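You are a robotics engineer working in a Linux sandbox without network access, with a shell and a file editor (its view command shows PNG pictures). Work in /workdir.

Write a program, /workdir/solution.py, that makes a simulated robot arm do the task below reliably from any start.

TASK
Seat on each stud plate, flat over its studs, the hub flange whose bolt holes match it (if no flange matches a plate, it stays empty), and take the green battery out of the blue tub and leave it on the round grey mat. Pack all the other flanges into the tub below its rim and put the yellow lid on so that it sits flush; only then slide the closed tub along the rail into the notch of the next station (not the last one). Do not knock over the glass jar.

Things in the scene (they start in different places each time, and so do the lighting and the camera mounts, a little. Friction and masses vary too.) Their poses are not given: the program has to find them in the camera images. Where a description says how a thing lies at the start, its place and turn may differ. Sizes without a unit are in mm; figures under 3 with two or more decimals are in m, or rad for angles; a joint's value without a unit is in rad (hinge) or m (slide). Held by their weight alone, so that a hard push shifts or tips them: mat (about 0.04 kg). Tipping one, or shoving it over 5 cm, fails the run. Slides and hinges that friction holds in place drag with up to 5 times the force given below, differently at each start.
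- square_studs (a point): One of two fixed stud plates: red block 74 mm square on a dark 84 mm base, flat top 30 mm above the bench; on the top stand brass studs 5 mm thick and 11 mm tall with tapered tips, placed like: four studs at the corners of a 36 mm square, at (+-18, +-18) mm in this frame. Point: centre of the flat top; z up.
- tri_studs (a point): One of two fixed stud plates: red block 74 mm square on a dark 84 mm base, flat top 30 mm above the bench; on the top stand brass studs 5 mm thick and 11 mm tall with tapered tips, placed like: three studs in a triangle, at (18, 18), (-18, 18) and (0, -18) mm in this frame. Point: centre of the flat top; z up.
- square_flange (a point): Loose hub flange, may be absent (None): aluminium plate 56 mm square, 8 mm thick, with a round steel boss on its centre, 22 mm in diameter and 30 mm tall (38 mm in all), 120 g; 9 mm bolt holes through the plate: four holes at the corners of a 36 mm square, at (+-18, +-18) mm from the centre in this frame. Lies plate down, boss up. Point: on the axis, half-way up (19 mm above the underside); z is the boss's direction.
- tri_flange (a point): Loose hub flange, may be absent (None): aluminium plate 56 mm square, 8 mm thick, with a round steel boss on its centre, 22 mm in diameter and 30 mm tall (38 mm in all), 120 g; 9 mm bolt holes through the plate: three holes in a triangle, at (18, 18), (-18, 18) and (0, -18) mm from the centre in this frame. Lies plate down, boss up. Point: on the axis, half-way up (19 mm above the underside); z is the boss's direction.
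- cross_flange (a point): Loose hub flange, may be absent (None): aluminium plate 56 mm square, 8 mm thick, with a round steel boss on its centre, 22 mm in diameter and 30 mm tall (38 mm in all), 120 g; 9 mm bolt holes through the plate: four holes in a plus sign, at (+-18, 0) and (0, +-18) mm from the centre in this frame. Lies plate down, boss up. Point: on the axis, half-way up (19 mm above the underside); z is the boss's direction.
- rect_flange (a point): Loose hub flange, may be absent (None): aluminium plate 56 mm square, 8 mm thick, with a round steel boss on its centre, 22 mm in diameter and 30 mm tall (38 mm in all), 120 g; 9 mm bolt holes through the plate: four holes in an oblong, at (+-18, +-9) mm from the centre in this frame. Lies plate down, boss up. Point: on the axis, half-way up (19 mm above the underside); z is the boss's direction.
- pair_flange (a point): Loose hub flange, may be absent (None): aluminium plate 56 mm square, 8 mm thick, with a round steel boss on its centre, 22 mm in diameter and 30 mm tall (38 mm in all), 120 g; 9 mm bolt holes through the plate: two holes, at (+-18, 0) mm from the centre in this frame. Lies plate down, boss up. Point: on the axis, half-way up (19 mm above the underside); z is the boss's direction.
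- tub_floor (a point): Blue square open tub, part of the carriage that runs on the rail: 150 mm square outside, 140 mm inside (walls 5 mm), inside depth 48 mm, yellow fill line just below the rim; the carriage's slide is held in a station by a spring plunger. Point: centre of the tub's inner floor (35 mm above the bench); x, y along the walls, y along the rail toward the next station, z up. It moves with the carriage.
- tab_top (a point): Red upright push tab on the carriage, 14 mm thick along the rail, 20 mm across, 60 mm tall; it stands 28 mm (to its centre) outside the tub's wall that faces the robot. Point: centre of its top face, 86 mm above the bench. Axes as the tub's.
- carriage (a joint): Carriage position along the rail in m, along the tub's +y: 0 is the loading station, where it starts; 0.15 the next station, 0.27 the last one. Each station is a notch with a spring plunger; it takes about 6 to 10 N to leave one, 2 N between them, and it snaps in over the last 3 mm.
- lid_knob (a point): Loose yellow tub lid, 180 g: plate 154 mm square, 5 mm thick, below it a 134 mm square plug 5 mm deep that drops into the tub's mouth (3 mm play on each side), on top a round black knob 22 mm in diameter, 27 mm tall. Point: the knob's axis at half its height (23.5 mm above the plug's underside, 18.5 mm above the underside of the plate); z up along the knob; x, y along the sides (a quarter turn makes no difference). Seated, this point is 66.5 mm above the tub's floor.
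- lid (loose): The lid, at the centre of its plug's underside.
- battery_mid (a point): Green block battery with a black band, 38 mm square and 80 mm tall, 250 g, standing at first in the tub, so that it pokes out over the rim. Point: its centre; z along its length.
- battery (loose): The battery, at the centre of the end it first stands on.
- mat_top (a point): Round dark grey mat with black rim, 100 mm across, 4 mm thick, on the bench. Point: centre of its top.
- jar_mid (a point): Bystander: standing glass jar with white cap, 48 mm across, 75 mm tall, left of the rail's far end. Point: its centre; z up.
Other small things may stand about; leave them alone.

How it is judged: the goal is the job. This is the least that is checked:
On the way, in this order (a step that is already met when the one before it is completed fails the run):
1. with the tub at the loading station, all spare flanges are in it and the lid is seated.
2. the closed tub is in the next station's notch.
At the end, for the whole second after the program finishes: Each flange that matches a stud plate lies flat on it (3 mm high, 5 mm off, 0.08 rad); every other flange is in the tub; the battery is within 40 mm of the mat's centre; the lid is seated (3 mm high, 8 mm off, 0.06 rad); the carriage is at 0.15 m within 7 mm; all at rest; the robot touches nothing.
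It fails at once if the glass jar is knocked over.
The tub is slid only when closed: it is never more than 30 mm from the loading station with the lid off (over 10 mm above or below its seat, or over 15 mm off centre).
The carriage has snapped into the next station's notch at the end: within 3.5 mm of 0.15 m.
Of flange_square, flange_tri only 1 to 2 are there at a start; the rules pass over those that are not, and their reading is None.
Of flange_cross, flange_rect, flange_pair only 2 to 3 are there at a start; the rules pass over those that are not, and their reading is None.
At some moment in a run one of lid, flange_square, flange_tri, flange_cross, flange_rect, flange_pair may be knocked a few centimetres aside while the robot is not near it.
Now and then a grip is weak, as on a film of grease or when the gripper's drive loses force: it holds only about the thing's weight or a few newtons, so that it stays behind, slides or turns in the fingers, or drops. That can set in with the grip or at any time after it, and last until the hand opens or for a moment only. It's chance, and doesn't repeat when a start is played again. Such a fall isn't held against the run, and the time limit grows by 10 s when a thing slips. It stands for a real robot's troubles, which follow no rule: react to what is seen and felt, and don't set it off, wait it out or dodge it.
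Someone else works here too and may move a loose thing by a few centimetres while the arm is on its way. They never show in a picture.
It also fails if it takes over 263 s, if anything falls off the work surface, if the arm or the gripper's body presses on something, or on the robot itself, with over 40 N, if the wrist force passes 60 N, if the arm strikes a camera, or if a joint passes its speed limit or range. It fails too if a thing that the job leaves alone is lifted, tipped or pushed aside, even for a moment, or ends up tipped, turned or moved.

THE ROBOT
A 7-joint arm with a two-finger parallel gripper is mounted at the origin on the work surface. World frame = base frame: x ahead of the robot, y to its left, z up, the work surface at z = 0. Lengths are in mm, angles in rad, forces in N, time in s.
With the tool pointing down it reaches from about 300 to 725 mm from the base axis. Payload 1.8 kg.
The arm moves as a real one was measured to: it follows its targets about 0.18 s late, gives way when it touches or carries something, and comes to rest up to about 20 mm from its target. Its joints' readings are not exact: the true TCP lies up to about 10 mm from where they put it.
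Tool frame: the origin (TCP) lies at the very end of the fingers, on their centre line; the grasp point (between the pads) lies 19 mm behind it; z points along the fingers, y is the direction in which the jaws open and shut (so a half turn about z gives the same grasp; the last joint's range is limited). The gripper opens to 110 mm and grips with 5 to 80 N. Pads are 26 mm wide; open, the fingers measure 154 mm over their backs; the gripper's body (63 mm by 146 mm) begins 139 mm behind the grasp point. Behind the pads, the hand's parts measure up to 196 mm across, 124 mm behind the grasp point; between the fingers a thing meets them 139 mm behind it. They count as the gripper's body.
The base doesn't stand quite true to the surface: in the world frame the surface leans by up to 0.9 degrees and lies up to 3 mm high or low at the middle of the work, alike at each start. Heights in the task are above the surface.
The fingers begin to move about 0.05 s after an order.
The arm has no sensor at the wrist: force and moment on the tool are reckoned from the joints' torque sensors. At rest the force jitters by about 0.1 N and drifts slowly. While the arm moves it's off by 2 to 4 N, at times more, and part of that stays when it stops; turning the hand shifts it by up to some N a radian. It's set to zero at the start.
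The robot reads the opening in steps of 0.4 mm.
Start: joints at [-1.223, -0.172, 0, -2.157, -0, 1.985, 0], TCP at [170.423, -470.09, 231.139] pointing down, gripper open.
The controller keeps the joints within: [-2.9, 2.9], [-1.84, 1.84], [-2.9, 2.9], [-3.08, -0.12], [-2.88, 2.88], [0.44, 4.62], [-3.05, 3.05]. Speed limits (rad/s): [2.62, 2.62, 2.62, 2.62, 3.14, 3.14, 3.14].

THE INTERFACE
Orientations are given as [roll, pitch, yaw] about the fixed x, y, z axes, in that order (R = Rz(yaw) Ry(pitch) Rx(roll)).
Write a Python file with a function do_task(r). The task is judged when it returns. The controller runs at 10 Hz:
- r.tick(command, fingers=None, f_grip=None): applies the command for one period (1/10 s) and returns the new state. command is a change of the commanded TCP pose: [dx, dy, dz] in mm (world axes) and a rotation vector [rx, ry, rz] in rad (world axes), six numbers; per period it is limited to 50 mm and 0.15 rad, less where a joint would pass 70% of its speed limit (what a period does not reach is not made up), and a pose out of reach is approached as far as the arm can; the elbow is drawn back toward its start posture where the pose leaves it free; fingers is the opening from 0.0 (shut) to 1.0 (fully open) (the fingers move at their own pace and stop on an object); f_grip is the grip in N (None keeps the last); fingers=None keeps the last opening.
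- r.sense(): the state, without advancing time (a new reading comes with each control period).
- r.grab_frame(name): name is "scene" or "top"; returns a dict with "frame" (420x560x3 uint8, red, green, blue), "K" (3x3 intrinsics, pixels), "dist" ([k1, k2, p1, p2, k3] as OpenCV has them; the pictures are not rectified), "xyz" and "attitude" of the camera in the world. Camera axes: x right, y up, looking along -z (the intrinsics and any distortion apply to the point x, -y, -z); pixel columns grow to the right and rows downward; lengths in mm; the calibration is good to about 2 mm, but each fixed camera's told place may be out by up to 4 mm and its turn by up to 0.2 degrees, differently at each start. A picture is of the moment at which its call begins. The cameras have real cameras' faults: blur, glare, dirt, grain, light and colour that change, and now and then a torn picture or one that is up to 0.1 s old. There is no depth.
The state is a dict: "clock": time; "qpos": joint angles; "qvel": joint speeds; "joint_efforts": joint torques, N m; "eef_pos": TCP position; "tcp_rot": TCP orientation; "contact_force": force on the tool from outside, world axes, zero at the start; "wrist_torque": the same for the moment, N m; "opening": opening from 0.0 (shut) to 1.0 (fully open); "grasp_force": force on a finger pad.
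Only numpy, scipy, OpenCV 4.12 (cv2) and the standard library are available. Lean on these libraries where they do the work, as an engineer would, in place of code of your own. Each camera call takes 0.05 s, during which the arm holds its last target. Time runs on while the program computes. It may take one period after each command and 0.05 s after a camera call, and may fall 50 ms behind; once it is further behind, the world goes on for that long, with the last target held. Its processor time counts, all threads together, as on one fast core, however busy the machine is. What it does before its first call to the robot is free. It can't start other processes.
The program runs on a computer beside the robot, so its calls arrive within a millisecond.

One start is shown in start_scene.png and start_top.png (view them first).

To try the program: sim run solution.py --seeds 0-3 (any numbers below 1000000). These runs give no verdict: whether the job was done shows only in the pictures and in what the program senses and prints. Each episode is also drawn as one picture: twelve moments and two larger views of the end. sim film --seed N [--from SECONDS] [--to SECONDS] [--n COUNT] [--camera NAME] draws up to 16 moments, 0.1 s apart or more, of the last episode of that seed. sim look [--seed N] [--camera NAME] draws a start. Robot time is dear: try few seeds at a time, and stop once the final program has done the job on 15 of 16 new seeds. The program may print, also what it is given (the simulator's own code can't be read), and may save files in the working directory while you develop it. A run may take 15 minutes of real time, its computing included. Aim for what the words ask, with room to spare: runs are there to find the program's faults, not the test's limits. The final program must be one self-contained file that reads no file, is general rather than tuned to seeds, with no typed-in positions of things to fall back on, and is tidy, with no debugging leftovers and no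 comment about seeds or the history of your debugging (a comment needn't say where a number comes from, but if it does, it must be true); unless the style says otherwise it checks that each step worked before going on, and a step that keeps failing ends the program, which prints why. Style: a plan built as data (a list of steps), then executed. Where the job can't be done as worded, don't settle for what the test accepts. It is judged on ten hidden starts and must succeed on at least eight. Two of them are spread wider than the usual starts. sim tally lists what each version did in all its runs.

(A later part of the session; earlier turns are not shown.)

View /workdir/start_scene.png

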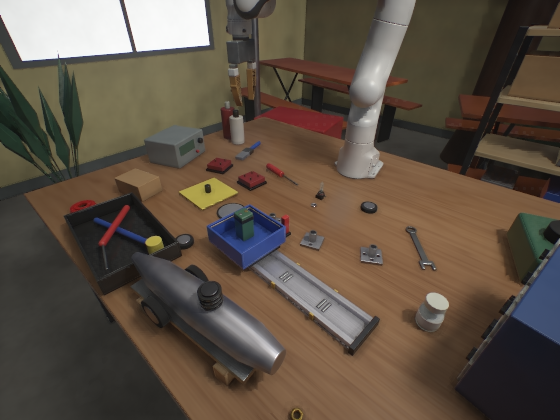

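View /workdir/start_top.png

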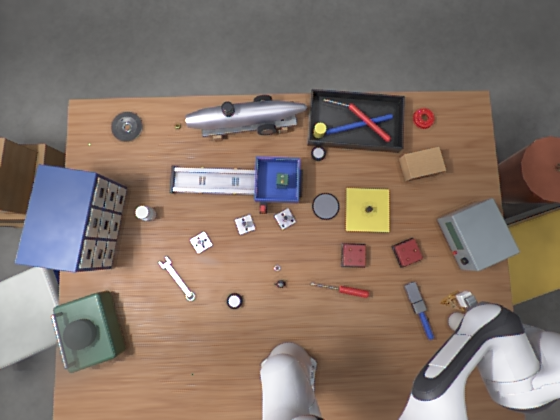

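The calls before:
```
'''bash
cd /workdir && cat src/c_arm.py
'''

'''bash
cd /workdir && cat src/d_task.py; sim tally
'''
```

```text


# ---------------------------------------------------------------- the arm

# Length, offset and twist (in quarter turns) of each link, in modified Denavit-Hartenberg form.
LINKS = [(0, 333, 0), (0, 0, -1), (0, 316, 1), (82.5, 0, 1), (-82.5, 384, -1), (0, 0, 1), (88, 0, 1)]
TOOL_LENGTH = 241.0
MAX_CORRECTION = np.repeat([8.0, 0.04], 3)


def jacobian(joints, point):
    """Shift of a point on the hand and turn of the hand, per radian of each joint."""
    rot, origin, axes, origins = np.eye(3), np.zeros(3), [], []
    for (length, offset, twist), angle in zip(LINKS, joints):
        origin = origin + rot[:, 0] * length
        rot = rot @ turn((twist * QUARTER, 0, 0)) @ about_z(angle)
        origin = origin + rot[:, 2] * offset
        axes.append(rot[:, 2])
        origins.append(origin)
    return np.vstack([np.cross(axes, point - np.array(origins)).T, np.transpose(axes)])


def pointing_down(yaw):
    return about_z(yaw) * (1, -1, -1)


def bearing(point):
    return np.arctan2(point[1], point[0])


Pose = namedtuple("Pose", "pos rot")


def difference(a, b):
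    """The shift and turn that lead from pose b to pose a."""
    return np.r_[a.pos - b.pos, rotvec_of(a.rot @ b.rot.T)]


class Calibration:
    """Kalman filter for where the hand, and what it holds, truly are in the bench frame.

    Its state: seven joint offsets, the base's shift and turn, the cameras' scale error,
    a small error that changes from place to place, and the held thing's shift and yaw.
    """
    LOCAL, HELD = slice(14, 17), slice(17, 21)
    SPREAD = np.r_[[0.008] * 7, 4, 4, 3, 0.005, 0.005, 0.003, 0.003, 1.2, 1.2, 0.7, [1] * 4]

    def __init__(self, base):
        self.shift, self.rot = base[:3], turn(base[3:])
        self.x = np.zeros(len(self.SPREAD))
        self.cov = np.diag(self.SPREAD ** 2)

    def slopes(self, state, point, held=False):
        """How the pose of a point on the hand, or on the held thing, depends on the state."""
        base = np.block([[np.eye(3), np.cross(np.eye(3), point).T], [np.zeros((3, 3)), np.eye(3)]])
        in_hand = np.zeros((6, 4))
        if held:
            in_hand[:3, :3] = Rotation.from_euler("xyz", state["tcp_rot"]).as_matrix()
            in_hand[5, 3] = 1
        return np.c_[jacobian(state["qpos"], point), base, np.r_[point[:2], 0, 0, 0, 0],
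                     np.eye(6, 3), in_hand]

    def pose(self, state):
        error = self.slopes(state, state["eef_pos"]) @ self.x
        rot = self.rot @ Rotation.from_euler("xyz", state["tcp_rot"]).as_matrix()
        return Pose(self.rot @ state["eef_pos"] + self.shift + error[:3], turn(error[3:]) @ rot)

    def surprise(self, slopes, error, noise):
        spread = slopes @ self.cov @ slopes.T + np.diag(np.square(noise))
        return float(np.sqrt(error @ np.linalg.solve(spread, error)))

    def observe(self, slopes, error, noise):
        """Take in a measurement; one that is far from what was expected counts for less."""
        doubt = max(1.0, self.surprise(slopes, error, noise) / 3) ** 2
        spread = (slopes @ self.cov @ slopes.T + np.diag(np.square(noise))) * doubt
        gain = np.linalg.solve(spread, slopes @ self.cov).T
        self.x = self.x + gain @ error
        self.cov = self.cov - gain @ slopes @ self.cov

    def forget(self, part, spread, kept=0.0):
        """Let a part of the state fade towards zero, with the given spread."""
        self.x[part] *= kept
        self.cov[part] *= kept
        self.cov[:, part] *= kept
        self.cov[part, part] += (1 - kept ** 2) * np.diag(np.square(spread))

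    def travel(self, distance):
        self.forget(self.LOCAL, self.SPREAD[self.LOCAL], np.exp(-distance / 500))

    def allow_for_slip(self):
        self.cov[self.HELD, self.HELD] += np.diag(np.square([3, 0.3, 6, 0.2]))


class Arm:
    """Position control in the bench frame, on top of the robot's soft and sticky joints."""
    LAG = np.array([0.1, 0.27, 0.43, 0.2])  # Share of a command that shows 4 ... 1 periods later.
    PENDING = np.cumsum(LAG)
    GAIN = 0.6
    JOINT_STIFFNESS = np.diag([40.0, 30, 50, 25, 35, 25, 10])
    TOOL_STIFFNESS = np.diag([4e-4] * 3 + [15.0] * 3)
    FRICTION = np.array([0.18, 1.05, 0.2, 0.87, 0.5, 0.8, 0.4])  # N m to break a joint loose.

    def __init__(self, robot, base):
        self.robot = robot
        self.calibration = Calibration(base)
        self.state = robot.sense()
        self.pose = self.home = self.calibration.pose(self.state)
        self.fingers, self.grip = MAX_OPENING, 20.0
        self.held = self.held_width = None
        self.torque, self.turned = np.zeros(7), np.zeros(7)
        self.restart(self.pose)

    @property
    def target(self):
        return self.targets[-1]

    @property
    def opening(self):
        return self.state["opening"] * MAX_OPENING

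    @property
    def force(self):
        return self.state["contact_force"]

    def restart(self, target):
        """Begin anew from rest: all earlier commands have taken effect."""
        n = len(self.LAG)
        self.targets = deque([target] * (n + 1), n + 1)
        self.commands = deque([np.zeros(6)] * (n + 1), n + 1)
        self.corrections = deque([np.zeros(6)] * n, n)
        self.preloads = deque([np.zeros(7)] * n, n)

    def send(self, command):
        to_base = self.calibration.rot.T
        self.state = self.robot.tick(np.r_[to_base @ command[:3], to_base @ command[3:]],
                                     self.fingers / MAX_OPENING, self.grip)
        self.pose = self.calibration.pose(self.state)

    def error(self):
        """Where the hand should be by now, less where it is."""
        return self.LAG @ [difference(target, self.pose) for target in list(self.targets)[:-1]]

    def step(self, target, firm=FREE):
        """One period towards the target; errors are corrected only in the firm directions.

        Each joint that has to move is first loaded up to the torque at which it breaks loose.
        """
        if self.robot.sense()["clock"] > self.state["clock"] + 0.25:
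            self.state = self.robot.sense()
            self.restart(self.target)
        before = self.pose = self.calibration.pose(self.state)
        joints = self.state["qpos"]
        advance = difference(target, self.target)
        error = firm.T @ firm @ (self.error() - self.PENDING @ self.corrections)

        motion = jacobian(joints, before.pos)
        inverse = np.linalg.pinv(motion)
        wrist = jacobian(joints, before.pos - TOOL_LENGTH * before.rot[:, 2])
        stiffness = self.JOINT_STIFFNESS + wrist.T @ self.TOOL_STIFFNESS @ wrist
        elbow_drift = self.turned - inverse @ motion @ self.turned
        wanted = inverse @ (error + 2 * advance) + 2 * elbow_drift
        lacking = self.FRICTION * np.sign(wanted) - self.torque - self.PENDING @ self.preloads
        preload = motion @ np.linalg.solve(
            stiffness, 0.6 * ramp(np.abs(wanted), 0.0005, 0.002) * lacking)

        self.targets.append(target)
        gain = self.GAIN / (1 + np.linalg.norm(target.pos - self.targets[0].pos) / 40)
        self.corrections.append(gain * np.clip(error, -MAX_CORRECTION, MAX_CORRECTION))
        self.preloads.append(stiffness @ inverse @ preload)
        self.commands.append(advance + self.corrections[-1] + preload)
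        self.send(self.commands[-1])

        moved, self.turned = difference(self.pose, before), self.state["qpos"] - joints
        torque = self.torque + stiffness @ inverse @ (self.LAG @ list(self.commands)[:-1] - moved)
        self.torque = np.where(np.abs(self.turned) > 1.5e-4, self.FRICTION * np.sign(self.turned),
                               np.clip(torque, -self.FRICTION, self.FRICTION))
        self.calibration.travel(np.linalg.norm(moved[:3]))
        LOG(self)
        if self.held and self.opening < self.held_width - 8:
            self.held = None
            raise StepFailed("it slipped out of the fingers")

    def follow(self, path, limit=22.0):
        """Run along a list of poses; back off and give up if the hand meets something."""
        rest = self.force
        for pose in path:
            self.step(pose)
            if np.linalg.norm(self.force - rest) > limit:
                self.give_way(rest)
                raise StepFailed("the hand met something on its way")

    def give_way(self, rest):
        for _ in range(5):
            self.send(np.r_[np.clip(0.6 * (self.force - rest), -12, 12), 0, 0, 0])
        self.restart(Pose(self.pose.pos, self.target.rot))

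    def line(self, pos, yaw=None, speed=150.0, limit=22.0):
        """A straight move with a smooth start and stop."""
        start, start_yaw = self.target.pos, yaw_of(self.target.rot)
        twist = 0.0 if yaw is None else wrap(yaw - start_yaw)
        seconds = max(np.linalg.norm(pos - start) / speed, abs(twist) / 0.8) + 0.15
        self.follow([Pose(start + (pos - start) * u, pointing_down(start_yaw + twist * u))
                     for u in ease(seconds)], limit)

    def swing(self, pos, yaw, height):
        """Rise to a height, swing round the base to above the place, and sink to it."""
        start, start_yaw = self.target.pos, yaw_of(self.target.rot)
        first, last = max(height, start[2]), max(height, pos[2])
        wrists = [wrap(start_yaw - bearing(start)), wrap(yaw - bearing(pos))]
        ends = np.array([(bearing(start), np.hypot(*start[:2]), wrists[0], first),
                         (bearing(pos), np.hypot(*pos[:2]), wrists[1], last)])
        sweep, stretch, twist, climb = ends[1] - ends[0]
        across = ease(0.35 + max(np.linalg.norm([sweep * ends[:, 1].mean(), stretch, climb]) / 330,
                                 abs(sweep + twist) / 0.95, abs(twist) / 1.2))
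        rise, sink = (ease(0.25 + gap / 220) if gap > 1 else np.ones(2)
                      for gap in (first - start[2], last - pos[2]))
        across = np.r_[np.zeros(len(rise) - 2), across, np.ones(len(sink) - 1)]
        rise = np.r_[rise, np.ones(len(across) - len(rise))]
        sink = np.r_[np.zeros(len(across) - len(sink)), sink]
        path = []
        for up, u, down in zip(rise, across, sink):
            angle, radius, wrist, z = ends[0] + (ends[1] - ends[0]) * u
            z += (start[2] - first) * (1 - up) + (pos[2] - last) * down
            path.append(Pose(np.array([radius * np.cos(angle), radius * np.sin(angle), z]),
                             pointing_down(angle + wrist)))
        self.follow(path)

    def settle(self, within=1.0):
        """Hold the target until the hand rests on it."""
        for count in range(16):
            before = self.pose.pos
            self.step(self.target)
            error = difference(self.target, self.pose)
            if (count and np.hypot(*error[:2]) < within and abs(error[2]) < 1.5 * within
                    and np.abs(error[3:]).max() < 0.012 * within
                    and np.linalg.norm(self.pose.pos - before) < 0.7 * within):
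                break
        DEBUG('  settle', count, error * [1, 1, 1, 1e3, 1e3, 1e3])

    def touch_down(self, lowest, press=4.0, speed=20.0):
        """Sink until something pushes back, then ease off. False if nothing does."""
        forces = deque([self.force[2]] * 8, 8)
        rest, pressed = self.force[2], 0
        while pressed < 2 and self.pose.pos[2] > lowest and self.target.pos[2] > lowest - 35:
            push = self.force[2] - rest
            if push < 1.2 and self.error()[2] > -2:
                forces.append(self.force[2])
                rest = np.median(forces)
            firm = FREE[[0, 1, 3, 4, 5]] if push < 2.5 else FREE[[3, 4]]
            self.step(Pose(self.target.pos - UP * speed / 10, self.target.rot), firm)
            pressed = pressed + 1 if self.force[2] - rest > press else 0
        DEBUG('  touch', self.pose.pos, self.error()[:3], self.force[2] - rest)
        self.send(FREE[2] * np.clip(1.5 * (self.force[2] - rest), 0, 15))
        self.restart(Pose(self.pose.pos, self.target.rot))
        return pressed >= 2

    def drag(self, direction, distance, rest):
        """Drag a gripped slide along; returns the force that keeps it moving."""
        start, forces = self.target, []
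        firm = np.vstack([np.r_[direction, 0, 0, 0], FREE[2:]])
        for u in np.r_[ease(0.5 + distance / 55), 1, 1]:
            self.step(Pose(start.pos + direction * distance * u, start.rot), firm)
            forces.append((rest - self.force) @ direction)
            if np.linalg.norm(self.force - rest) > 40:
                break
        return float(np.median(forces))

    def nudge(self, direction, stroke, lean, rest):
        """A brief push on top of a steady lean (in N), taken back before the arm gains speed."""
        along = np.r_[direction, 0, 0, 0]
        self.send(along * np.clip(2 * (lean - (rest - self.force) @ direction), -25, 25))
        for share in (1, 0, -1, 0, 0, 0):
            self.send(along * stroke * share)
            DEBUG('     ', self.pose.pos, self.force - rest)

    def move_fingers(self, opening, pace=8.0):
        """Move the fingers gently, while the arm is left free to give way."""
        self.fingers = self.opening
        while self.fingers != opening and self.fingers > self.opening - 3 * pace:
            self.fingers = float(np.clip(opening, self.fingers - pace, self.fingers + pace))
            self.send(np.zeros(6))
        self.fingers = opening
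        for _ in range(2):
            self.send(np.zeros(6))
        self.restart(Pose(self.pose.pos, self.target.rot))

    def close_on(self, width, grip):
        self.grip = grip
        self.move_fingers(0.0)
        DEBUG('  grip', self.opening, self.state["grasp_force"])
        if not -7 < self.opening - width < 3:
            raise StepFailed(f"the fingers closed to {self.opening:.0f} mm, not {width:.0f} mm")

    def let_go(self):
        self.held = None
        if self.fingers < self.opening:
            self.move_fingers(min(self.opening + 12, MAX_OPENING), pace=6.0)

    def observe(self, point, directions, error, noise, held=False):
        """Tell the calibration how far a point is from where it was thought to be."""
        slopes = directions @ self.calibration.slopes(self.state, point, held)
        error = np.atleast_1d(error)
        DEBUG('  obs', 'held' if held else 'hand', error * np.where(np.array(noise) < .1, 100, 1), self.calibration.surprise(slopes, error, noise))
        if held and self.calibration.surprise(slopes, error, noise) > 4:
            self.calibration.allow_for_slip()
        self.calibration.observe(slopes, error, noise)
        self.pose = self.calibration.pose(self.state)

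    def take(self, thing, certain):
        """Note that the thing, centred by the closing fingers, is now in the hand."""
        offset = (thing.pos - self.pose.pos) @ self.pose.rot
        upright = pointing_down(yaw_of(self.pose.rot))
        self.held = replace(thing, pos=offset * (1, 0, 1), rot=upright.T @ thing.rot)
        self.held_width = self.opening
        self.calibration.forget(Calibration.HELD, [10, 0.4, 10, 0.2])
        directions = np.array([np.r_[self.pose.rot[:, 0], 0, 0, 0], FREE[2], FREE[5]])
        self.observe(thing.pos, directions, np.zeros(3),
                     np.array([0.8, 0.3, 0.015]) * (1 if certain else 6), held=True)

    def in_hand(self):
        """The held thing, in the bench frame."""
        *shift, yaw = self.calibration.x[Calibration.HELD]
        return replace(self.held, pos=self.pose.pos + self.pose.rot @ (self.held.pos + shift),
                       rot=about_z(yaw) @ self.pose.rot @ self.held.rot)

    def hand_for(self, goal):
        """Position and yaw of the hand that bring the held thing to the goal."""
        thing = self.in_hand()
        yaw = yaw_of(goal.rot @ thing.rot.T @ self.pose.rot)
        return goal.pos - pointing_down(yaw) @ self.pose.rot.T @ (thing.pos - self.pose.pos), yaw


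def ease(seconds):
    """Progress from 0 to 1, one value per control period: speeding up, steady, slowing down."""
    count = max(2, int(np.ceil(seconds * 10)))
    speed = np.minimum(np.minimum(np.arange(count), np.arange(count)[::-1]) + 0.6, 4.5)
    return np.cumsum(speed) / speed.sum()
```

```text


# ---------------------------------------------------------------- actions

# How a thing is gripped: where on it the fingertips go, how wide it is there, the force,
# and whether the fingertips can be set down on a face there.
Grip = namedtuple("Grip", "point width force ledge")
FLANGE_GRIP = Grip((0, 0, 8), 22.0, 35.0, True)
LID_GRIP = Grip((0, 0, 10), 22.0, 45.0, True)
FLANGE_EDGE_GRIP = Grip((0, 0, 4), 56.0, 30.0, False)
BATTERY_GRIP = Grip((0, 0, 52), 38.0, 40.0, False)

TRAVEL_HEIGHT = TAB_TOP + 20
SLOTS = [(-31.0, 32.5), (-31.0, -32.5), (31.0, 32.5), (31.0, -32.5)]


class Workcell:
    """The robot, its cameras and what is known of the bench."""

    def __init__(self, robot):
        self.robot = robot
        self.cameras = {}
        self.rail_drag = 2.0
        self.world = World([self.view("top", 3), self.view("scene", 7)])
        self.arm = Arm(robot, self.world.base)
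        self.sight_hand(self.world.views[1], noise=2.5)

    # ---- looking

    def view(self, name, count):
        """The median of a few frames, brought to one brightness."""
        frames = [self.robot.grab_frame(name) for _ in range(count)]
        camera = self.cameras.setdefault(name, Camera.told(frames[0]))
        levels = [frame["frame"][::4, ::4].mean() + 1 for frame in frames]
        images = [cv2.convertScaleAbs(frame["frame"], alpha=np.median(levels) / brightness)
                  for frame, brightness in zip(frames, levels)]
        image = np.sort(images, axis=0)[count // 2]
        SHOT(self, name, frames[0], image)
        return View(camera, image)

    def survey(self):
        """Take the arm out of the cameras' way and find everything again."""
        arm = self.arm
        if arm.held:
            arm.touch_down(0.0, speed=35.0)
        arm.let_go()
        if np.linalg.norm(arm.target.pos - arm.home.pos) > 1:
            arm.swing(arm.home.pos, yaw_of(arm.home.rot), self.clear_height())
        for _ in range(2):
            arm.step(arm.target)
        self.world.update([self.view("top", 3), self.view("scene", 3)])

    def glance(self):
        """A scene picture with the arm at rest, from which the hand's place is corrected."""
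        view = self.view("scene", 1)._replace(backdrop=self.world.views[1].image)
        self.sight_hand(view)
        return view

    def sight_hand(self, view, noise=1.1):
        arm = self.arm
        hand = Thing(hand_shape(arm.opening), *arm.pose)
        mark = hand.point((0, 0, -120))
        across = np.c_[view.camera.across_ray(mark), np.zeros((2, 3))]
        covers = [Thing(WRIST, *arm.pose)] + self.world.covers(*self.world.loose)
        slopes = across @ arm.calibration.slopes(arm.state, mark)
        start = hand
        if np.trace(slopes @ arm.calibration.cov @ slopes.T) > 16:
            patch = Patch(view, hand, covers, margin=6)
            start = min((hand.moved(np.array([a, b]) @ across)
                         for a in (-6, 0, 6) for b in (-6, 0, 6)), key=patch.misfit)
        seen = fit(start, [view], across, covers)
        DEBUG('  hand', seen.match)
        OVER(view, seen)
        if seen.match > 0.15:
            arm.observe(mark, across, across @ difference(seen, hand), [noise] * 2)

    def finger_covers(self):
        return [Thing(Shape(finger_faces(self.arm.opening, side)), *self.arm.pose)
                for side in (-1, 1)]

    def sight_held(self):
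        """Correct the held thing's place from a scene picture."""
        arm, view = self.arm, self.glance()
        thing = arm.in_hand()
        free = np.vstack([np.c_[view.camera.across_ray(thing.pos), np.zeros((2, 3))], FREE[5]])
        covers = self.finger_covers() + self.world.covers(*self.world.loose)
        seen = fit(thing, [view], free, covers)
        if seen.match < 0.4:
            lower = [fit(thing.moved(-drop * FREE[2]), [view], free, covers) for drop in (8, 16)]
            seen = max([seen] + [s for s in lower if s.match > 0.45], key=lambda s: s.match)
        DEBUG('  held', seen.match)
        OVER(view, seen)
        if seen.match > 0.25:
            pixel = np.linalg.norm(thing.pos - view.camera.pos) / view.camera.K[0, 0]
            radius = np.abs(thing.shape.points[:, 0]).max()
            noise = np.array([0.3, 0.45, 0.3 / radius]) * pixel
            arm.observe(thing.pos, free, free @ difference(seen, thing), noise, held=True)

    def has_moved(self, thing, view, covers):
        """Whether a thing's pixels in the scene view have changed since the last survey."""
        patch = Patch(view, thing, covers + self.finger_covers(), margin=4)
        if patch.visible < 0.35:
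            return False
        before = self.world.views[1]
        then, now = (contrast(thing, [v], covers + self.finger_covers()) for v in (before, view))
        shifts = [fit(thing, [View(v.camera, v.image)], SHIFT, covers + self.finger_covers(),
                      rounds=4).pos for v in (before, view)]
        DEBUG('  moved?', then, now, apart(*shifts))
        return now < 0.75 * then or apart(*shifts) > 4.5

    # ---- choosing how to hold things

    def clear_height(self, *but):
        """The height above which nothing on the bench is in the way."""
        tops = [thing.corners[:, 2].max()
                for name, thing in self.world.loose.items() if name not in but]
        return max(TRAVEL_HEIGHT, max(tops) + 20)

    def obstacles(self, but):
        """Points along the upper edges of everything except the named thing."""
        world = self.world
        rim = [(u, v, TUB_RIM) for side in (-75, -70, 70, 75) for along in range(-75, 76, 5)
               for u, v in ((side, along), (along, side))]
        others = [world.tab, world.jar, *world.plates.values()]
        others += [thing for name, thing in world.loose.items() if name != but]
        edges = [(thing.shape.points + np.roll(thing.shape.points, 1, 0) * k) / (1 + k)
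                 for thing in others for k in (0, 1)]
        return np.vstack([world.tub.point(rim)]
                         + [thing.point(e) for thing, e in zip(np.repeat(others, 2), edges)])

    def choose_grasp(self, name, thing, tip, yaws, goals, width):
        """The hand's yaw and the goal that leave the fingers most room and turn the wrist least."""
        points = self.obstacles(name)

        def cost(point, yaw, opening):
            x, y, z = ((points - point) @ about_z(yaw)).T
            backs = opening / 2 + np.interp(z, *zip(*FINGER_PROFILE)) + 2
            room = np.maximum(np.abs(x) - 13, np.abs(y) - backs)[z > 0].min(initial=99)
            wrist = abs(wrap(yaw - bearing(point)))
            return 0.03 * max(0, 12 - room) ** 2 + 0.4 * wrist ** 2 + 100 * (wrist > 2.5)

        def total(choice):
            yaw, goal = choice
            twist = yaw_of(goal.rot @ thing.rot.T)
            return (cost(tip, yaw, width + 20)
                    + cost(goal.point(thing.local(tip)), yaw + twist, width + 10))

        return min(((yaw, goal) for yaw in yaws for goal in goals), key=total)

    # ---- picking up and putting down

    def pick(self, name, grip, goals):
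        """Pick a thing up so that it can be brought to one of the goals; returns that goal."""
        arm, seen = self.arm, self.world.loose[name]
        thing, tip = seen, seen.point(grip.point)
        yaws = thing.yaw + np.arange(16) * np.pi / 8
        square = seen.tilt < 0.04
        if seen.tilt > FALLEN:
            axis = seen.rot[:, 2]
            yaws = bearing(axis) + np.array([0, np.pi])
            if name == "battery":
                tip = seen.point((0, 0, 40)) - 10 * UP
            else:
                tip = tip + 20 * (UP - axis * axis[2]) / np.sin(seen.tilt) - 9 * UP
        elif name == "battery":
            yaws = yaws[::4]
        elif not square:
            # Jaws that close along the lean of a round boss set it upright.
            tip = seen.point(np.add(grip.point, 11 * UP))
            yaws = bearing(seen.rot[:, 2]) + np.array([-QUARTER, QUARTER])
            thing = replace(seen, pos=tip - np.add(grip.point, 11 * UP), rot=about_z(seen.yaw))
        yaw, goal = self.choose_grasp(name, thing, tip, yaws, goals, grip.width)

        top = seen.corners[:, 2].max()
        cramped = name in PATTERNS and self.world.over_tub(tip)
        arm.fingers = grip.width + (14 if cramped else 22)
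        arm.swing(at_height(tip, top + 28), yaw, self.clear_height())
        arm.settle(2.0)
        if self.has_moved(seen, self.glance(), self.world.covers(name)):
            raise StepFailed("it was moved while the hand was on its way")
        arm.settle(1.5)
        if square and grip.ledge:
            on_support = np.isclose(seen.pos[2], self.world.support(seen.pos))
            self.feel_for_ledge(tip, noise=0.6 if on_support else 3.0)
        else:
            arm.line(tip, speed=70, limit=10)
            arm.settle(1.5)
        arm.close_on(grip.width, grip.force)
        arm.take(thing, certain=square)
        return goal

    def feel_for_ledge(self, tip, noise):
        """Set the open fingertips on a face of known height, which fixes the hand's height."""
        arm, height = self.arm, tip[2]
        arm.line(at_height(tip, height + 10), speed=80, limit=10)
        if not arm.touch_down(height - 12) or abs(arm.pose.pos[2] - height) > 10:
            raise StepFailed("the fingertips did not find it where it was seen")
        arm.observe(arm.pose.pos, FREE[[2]], height - arm.pose.pos[2], [noise])

    def bring(self, goal, above, within):
        pos, yaw = self.arm.hand_for(goal)
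        self.arm.line(pos + above * UP, yaw, speed=80, limit=12)
        self.arm.settle(within)

    def carry(self, name, goal, above):
        """Carry the held thing to a height above its goal."""
        arm = self.arm
        thing = arm.in_hand()
        hang = arm.pose.pos[2] - thing.corners[:, 2].min(initial=thing.pos[2])
        pos, yaw = arm.hand_for(goal)
        arm.swing(pos + above * UP, yaw, self.clear_height(name) + hang)
        arm.settle(1.5)

    def lower(self, goal, press=4.0):
        """Lower the held thing until it stands on something; returns its height above the goal."""
        arm = self.arm
        if not arm.touch_down(arm.hand_for(goal)[0][2] - 10, press):
            raise StepFailed("nothing was felt where it should stand")
        return arm.in_hand().pos[2] - goal.pos[2]

    def note_height(self, error):
        self.arm.observe(self.arm.in_hand().pos, FREE[[2]], -error, [0.7], held=True)

    def leave(self, name, goal):
        thing = self.arm.in_hand()
        rot = about_z(yaw_of(thing.rot @ goal.rot.T)) @ goal.rot
        self.world.loose[name] = replace(thing, pos=at_height(thing.pos, goal.pos[2]), rot=rot)
        DEBUG('  leave', thing.pos, difference(thing, goal) * [1, 1, 1, 100, 100, 100])
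        self.arm.let_go()

    def put_down(self, name, goal):
        self.bring(goal, 7, 2.0)
        height = self.lower(goal)
        if abs(height) < 5:
            self.note_height(height)
        self.leave(name, goal)

    def insert(self, name, goal, lip):
        """Lower the held thing into a seat that is lip deep, trying round about if it stays up.

        Returns how high the fingertips were above the seat.
        """
        sideways = self.cameras["scene"].across_ray(goal.pos)[0]
        away = np.cross(UP, sideways)
        for a, s in [(0, 0), (0, 0), (3, 0), (-3, 0), (0, 3), (0, -3), (6, 0), (-6, 0)]:
            self.sight_held()
            self.bring(replace(goal, pos=goal.pos + a * away + s * sideways), lip + 6, 0.8)
            height = self.lower(goal, press=6.0)
            DEBUG('  INSERT', a, s, height)
            if height < lip / 2:
                tips = self.arm.pose.pos[2] - goal.pos[2]
                self.note_height(height)
                self.leave(name, goal)
                return tips
            self.note_height(height - lip)
            self.bring(goal, lip + 6, 1.5)
        raise StepFailed("it does not go into its seat")

    def stand_up(self, name):
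        """Take a flange that lies on its side to a bare spot and roll it over its lower edge."""
        arm, flange, spot = self.arm, self.world.loose[name], self.world.free_spot()
        goals = []
        for k in range(8):
            goal = replace(flange, pos=spot, rot=about_z(k * np.pi / 4) @ flange.rot)
            goals.append(goal.moved(-goal.corners[:, 2].min() * FREE[2]))
        goal = self.pick(name, FLANGE_EDGE_GRIP, goals)
        self.carry(name, goal, 15)
        self.lower(goal)

        arm.grip = 5.0  # Light enough for the plate to pivot between the pads.
        start, back = arm.target, -about_z(bearing(goal.rot[:, 2]))[:, 0]
        angles = goal.tilt + (0.6 - goal.tilt) * np.r_[0, ease(2.0)]
        arc = 48 * (np.outer(np.cos(angles), back) + np.outer(np.sin(angles), UP))
        for offset in arc - arc[0] - 9 * UP:
            arm.step(Pose(start.pos + offset, start.rot), FREE[[0, 1, 3, 4, 5]])
        arm.let_go()

    # ---- the steps of the job and their checks

    def move_battery(self):
        world = self.world
        battery = world.loose["battery"]
        lying = battery.tilt > FALLEN
        rot = about_z(battery.yaw)
        if lying:
            rot = turn(np.cross(battery.rot[:, 2], UP) * (battery.tilt - QUARTER)) @ battery.rot

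        def goal_on_mat(rot):
            # Keep to the side of the mat that is away from the track of the tab.
            gap = world.tab_place[0] - world.tub.local(world.mat.pos)[0]
            spot = world.mat.pos - world.tub.rot[:, 0] * np.clip(65 - gap, 0, 15)
            pos = spot - rot @ (0, 0, 25)
            return replace(battery, pos=at_height(pos, MAT_TOP + 19 * lying), rot=rot)

        goals = [goal_on_mat(about_z(k * np.pi / 8) @ rot) for k in range(16)]
        goals = [goal for goal in goals if apart(goal.pos, world.mat.pos) < 27]
        goal = self.pick("battery", BATTERY_GRIP, goals)
        self.carry("battery", goal, 40)
        self.glance()
        self.put_down("battery", goal)

    def battery_on_mat(self):
        battery = self.world.loose["battery"]
        lowest = battery.corners[:, 2].min()
        return lowest < MAT_TOP + 6 and all(
            apart(battery.point((0, 0, z)), self.world.mat.pos) < 32 for z in (0, 40))

    def upright(self, name):
        return self.world.loose[name].tilt < FALLEN

    def pack(self, name):
        world = self.world
        others = [world.loose[other] for other in world.flanges if other != name]

        def crowding(slot):
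            gaps = [np.abs(world.tub.local(other.pos)[:2] - slot).max() for other in others]
            return max(0, 59 - min(gaps))

        spot = world.tub.point((*min(SLOTS, key=crowding), TUB_FLOOR))
        goals = [replace(world.loose[name], pos=spot, rot=world.tub.rot @ about_z(k * QUARTER))
                 for k in range(4)]
        goal = self.pick(name, FLANGE_GRIP, goals)
        above_rim = TUB_RIM - TUB_FLOOR + 20
        self.carry(name, goal, above_rim)
        self.sight_held()
        self.bring(goal, above_rim - 8, 1.3)
        self.put_down(name, goal)

    def in_tub(self, name):
        flange = self.world.loose[name]
        return (self.world.over_tub(flange.pos, 48)
                and flange.corners[:, 2].max() < LID_SEAT - 1)

    def packed(self, name):
        """In the tub, and in a corner of it if room is still needed for others."""
        world = self.world
        flange = world.loose[name]
        if world.under_lid(flange):
            return True
        corners = world.tub.local(flange.point(level(oblong(56, 56), 0)))[:, :2]
        in_corner = (corners * np.sign(corners.mean(0))).min() > -1.5
        return self.in_tub(name) and (in_corner or all(map(self.in_tub, world.spares)))

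    def seat(self, name):
        plate, flange = self.world.plates[name], self.world.loose[name]
        goals = [replace(flange, pos=at_height(plate.pos, PLATE_TOP),
                         rot=plate.rot @ about_z(k * QUARTER))
                 for k in range(0, 4, DISTINCT_TURNS[name])]
        goal = self.pick(name, FLANGE_GRIP, goals)
        self.arm.line(at_height(self.arm.target.pos, self.clear_height(name) + 8))
        self.arm.settle(2.0)
        self.sight_held()
        self.carry(name, goal, STUD_HEIGHT + 20)
        if self.insert(name, goal, STUD_HEIGHT) < FLANGE_GRIP.point[2] + 3:
            self.world.loose[name] = goal
            self.world.felt_seated.add(name)

    def seated(self, name):
        plate, flange = self.world.plates[name], self.world.loose[name]
        twist = wrap(flange.yaw - plate.yaw, QUARTER * DISTINCT_TURNS[name])
        return (apart(flange.pos, plate.pos) < 4.5 and abs(flange.pos[2] - PLATE_TOP) < 4
                and flange.tilt < 0.1 and abs(twist) < 0.15)

    def close_tub(self):
        tub, lid = self.world.tub, self.world.loose["lid"]
        goals = [replace(lid, pos=at_height(tub.pos, LID_SEAT), rot=tub.rot @ about_z(k * QUARTER))
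                 for k in range(4)]
        goal = self.pick("lid", LID_GRIP, goals)
        self.carry("lid", goal, 25)
        self.insert("lid", goal, TUB_RIM - LID_SEAT)

    def closed(self):
        tub, lid = self.world.tub, self.world.loose["lid"]
        DEBUG('  closed?', tub.local(lid.pos), wrap(lid.yaw - tub.yaw, QUARTER), lid.tilt)
        return (self.world.over_tub(lid.pos, 5.5) and abs(lid.pos[2] - LID_SEAT) < 3
                and lid.tilt < 0.03 and abs(wrap(lid.yaw - tub.yaw, QUARTER)) < 0.06)

    def slide_tub(self):
        arm, world = self.arm, self.world
        if abs(world.travel) < 3:
            world.loading_station = world.tub  # Measure from the closed tub, which looks different.
        tip = world.tab.point((-2, 0, TAB_TOP - 24))
        arm.fingers = 38.0
        arm.swing(at_height(tip, TAB_TOP + 25), world.tub.yaw, self.clear_height())
        arm.settle(2.0)
        if self.has_moved(world.loose["lid"], self.glance(), []):
            raise StepFailed("the lid was moved while the hand was on its way")
        arm.settle(1.5)
        arm.line(tip, speed=70, limit=10)
        arm.settle()
        arm.close_on(14.0, 50.0)

        rail, start, rest = world.tub.rot[:, 1], arm.pose.pos, arm.force
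        self.push_into_notch(start + rail * (STATION - world.travel), rail, rest)
        arm.give_way(rest)
        world.shift_tub(rail * ((arm.pose.pos - start) @ rail))
        DEBUG('  slid', (arm.pose.pos - start) @ rail, arm.force - rest)
        arm.let_go()

    def push_into_notch(self, goal, rail, rest):
        """Drag the carriage to near the notch, then nudge it over the ridge in front of it.

        A steady push would wind the soft arm up at the ridge and fling the carriage past the notch.
        """
        arm = self.arm
        gap = (goal - arm.pose.pos) @ rail
        if abs(gap) > 35:
            self.rail_drag = arm.drag(rail * np.sign(gap), abs(gap) - 17, rest)
        stroke, lean = 8.0, 0.7 * self.rail_drag
        for _ in range(24):
            before = arm.pose.pos
            gap = (goal - before) @ rail
            held_by_notch = abs(gap) < 2.5 and stroke > 15
            if abs(gap) < 0.5 or held_by_notch or np.linalg.norm(arm.force - rest) > 25:
                break
            DEBUG('  nudge', gap, stroke, lean)
            arm.nudge(rail * np.sign(gap), stroke, lean, rest)
            if apart(arm.pose.pos, before) > 3:
                stroke, lean = 8.0, 0.7 * self.rail_drag
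            elif stroke < 42:
                stroke += 6
            else:
                lean += 2

    def at_next_station(self):
        DEBUG('  travel', self.world.travel)
        return abs(self.world.travel - STATION) < 2.2


# ---------------------------------------------------------------- the plan

Step = namedtuple("Step", "title action check args", defaults=[()])
MAX_TRIES = 5


def make_plan(world):
    plan = [Step("put the battery on the mat", Workcell.move_battery, Workcell.battery_on_mat)]
    plan += [Step(f"stand the {name} flange up", Workcell.stand_up, Workcell.upright, (name,))
             for name in world.flanges]
    plan += [Step(f"pack the {name} flange", Workcell.pack, Workcell.packed, (name,))
             for name in world.spares]
    plan += [Step(f"seat the {name} flange", Workcell.seat, Workcell.seated, (name,))
             for name in world.flanges if name in world.plates]
    return plan + [Step("put the lid on", Workcell.close_tub, Workcell.closed),
                   Step("slide the tub", Workcell.slide_tub, Workcell.at_next_station)]


def execute(plan, cell):
    """Always do the first step whose check fails, so that one that came undone is done again."""
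    tries = Counter()
    while step := next((s for s in plan if not s.check(cell, *s.args)), None):
        tries[step] += 1
        if tries[step] > MAX_TRIES:
            raise StepFailed(f"could not {step.title} in {MAX_TRIES} tries")
        print(f"{cell.robot.sense()['clock']:5.1f} s: {step.title}")
        try:
            step.action(cell, *step.args)
        except StepFailed as reason:
            print(f"         failed: {reason}")
        survey_patiently(cell)


def survey_patiently(cell):
    for _ in range(2):
        try:
            return cell.survey()
        except StepFailed as reason:
            print(f"         looking again: {reason}")
    cell.survey()


def do_task(r):
    try:
        cell = Workcell(r)
        execute(make_plan(cell.world), cell)
        print(f"{r.sense()['clock']:5.1f} s: done, and every step checked")
    except StepFailed as reason:
        print(f"Stopped: {reason}")
version 1, cap.py: 6 runs, on seeds 0-5; peak wrist force 0 N, highest fall 0 mm, largest shift of a thing to be left alone 0 mm
version 2, e1.py: 1 runs, on seeds 0; peak wrist force 1 N, highest fall 0 mm, largest shift of a thing to be left alone 0 mm
version 3, e2.py: 1 runs, on seeds 3; peak wrist force 2 N, highest fall 0 mm, largest shift of a thing to be left alone 0 mm
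version 4, e2.py: 1 runs, on seeds 3; peak wrist force 2 N, highest fall 0 mm, largest shift of a thing to be left alone 0 mm
version 5, cap.py: 16 runs, on seeds 6-21; peak wrist force 0 N, highest fall 0 mm, largest shift of a thing to be left alone 0 mm
version 6, dev.py: 1 runs, on seeds 3; peak wrist force 7 N, highest fall 0 mm, largest shift of a thing to be left alone 0 mm
version 7, dev.py: 1 runs, on seeds 3; peak wrist force 18 N, highest fall 0 mm, largest shift of a thing to be left alone 0 mm
version 8, dev.py: 4 runs, on seeds 3-6; peak wrist force 18 N, highest fall 0 mm, largest shift of a thing to be left alone 0 mm
version 9, dev.py: 4 runs, on seeds 9-12; peak wrist force 17 N, highest fall 12 mm, largest shift of a thing to be left alone 0 mm
version 10, dev.py: 3 runs, on seeds 19-21; peak wrist force 6 N, highest fall 70 mm, largest shift of a thing to be left alone 0 mm
version 11, dev.py: 2 runs, on seeds 20-21; peak wrist force 11 N, highest fall 14 mm, largest shift of a thing to be left alone 0 mm
The program as it stands hasn't run.
```

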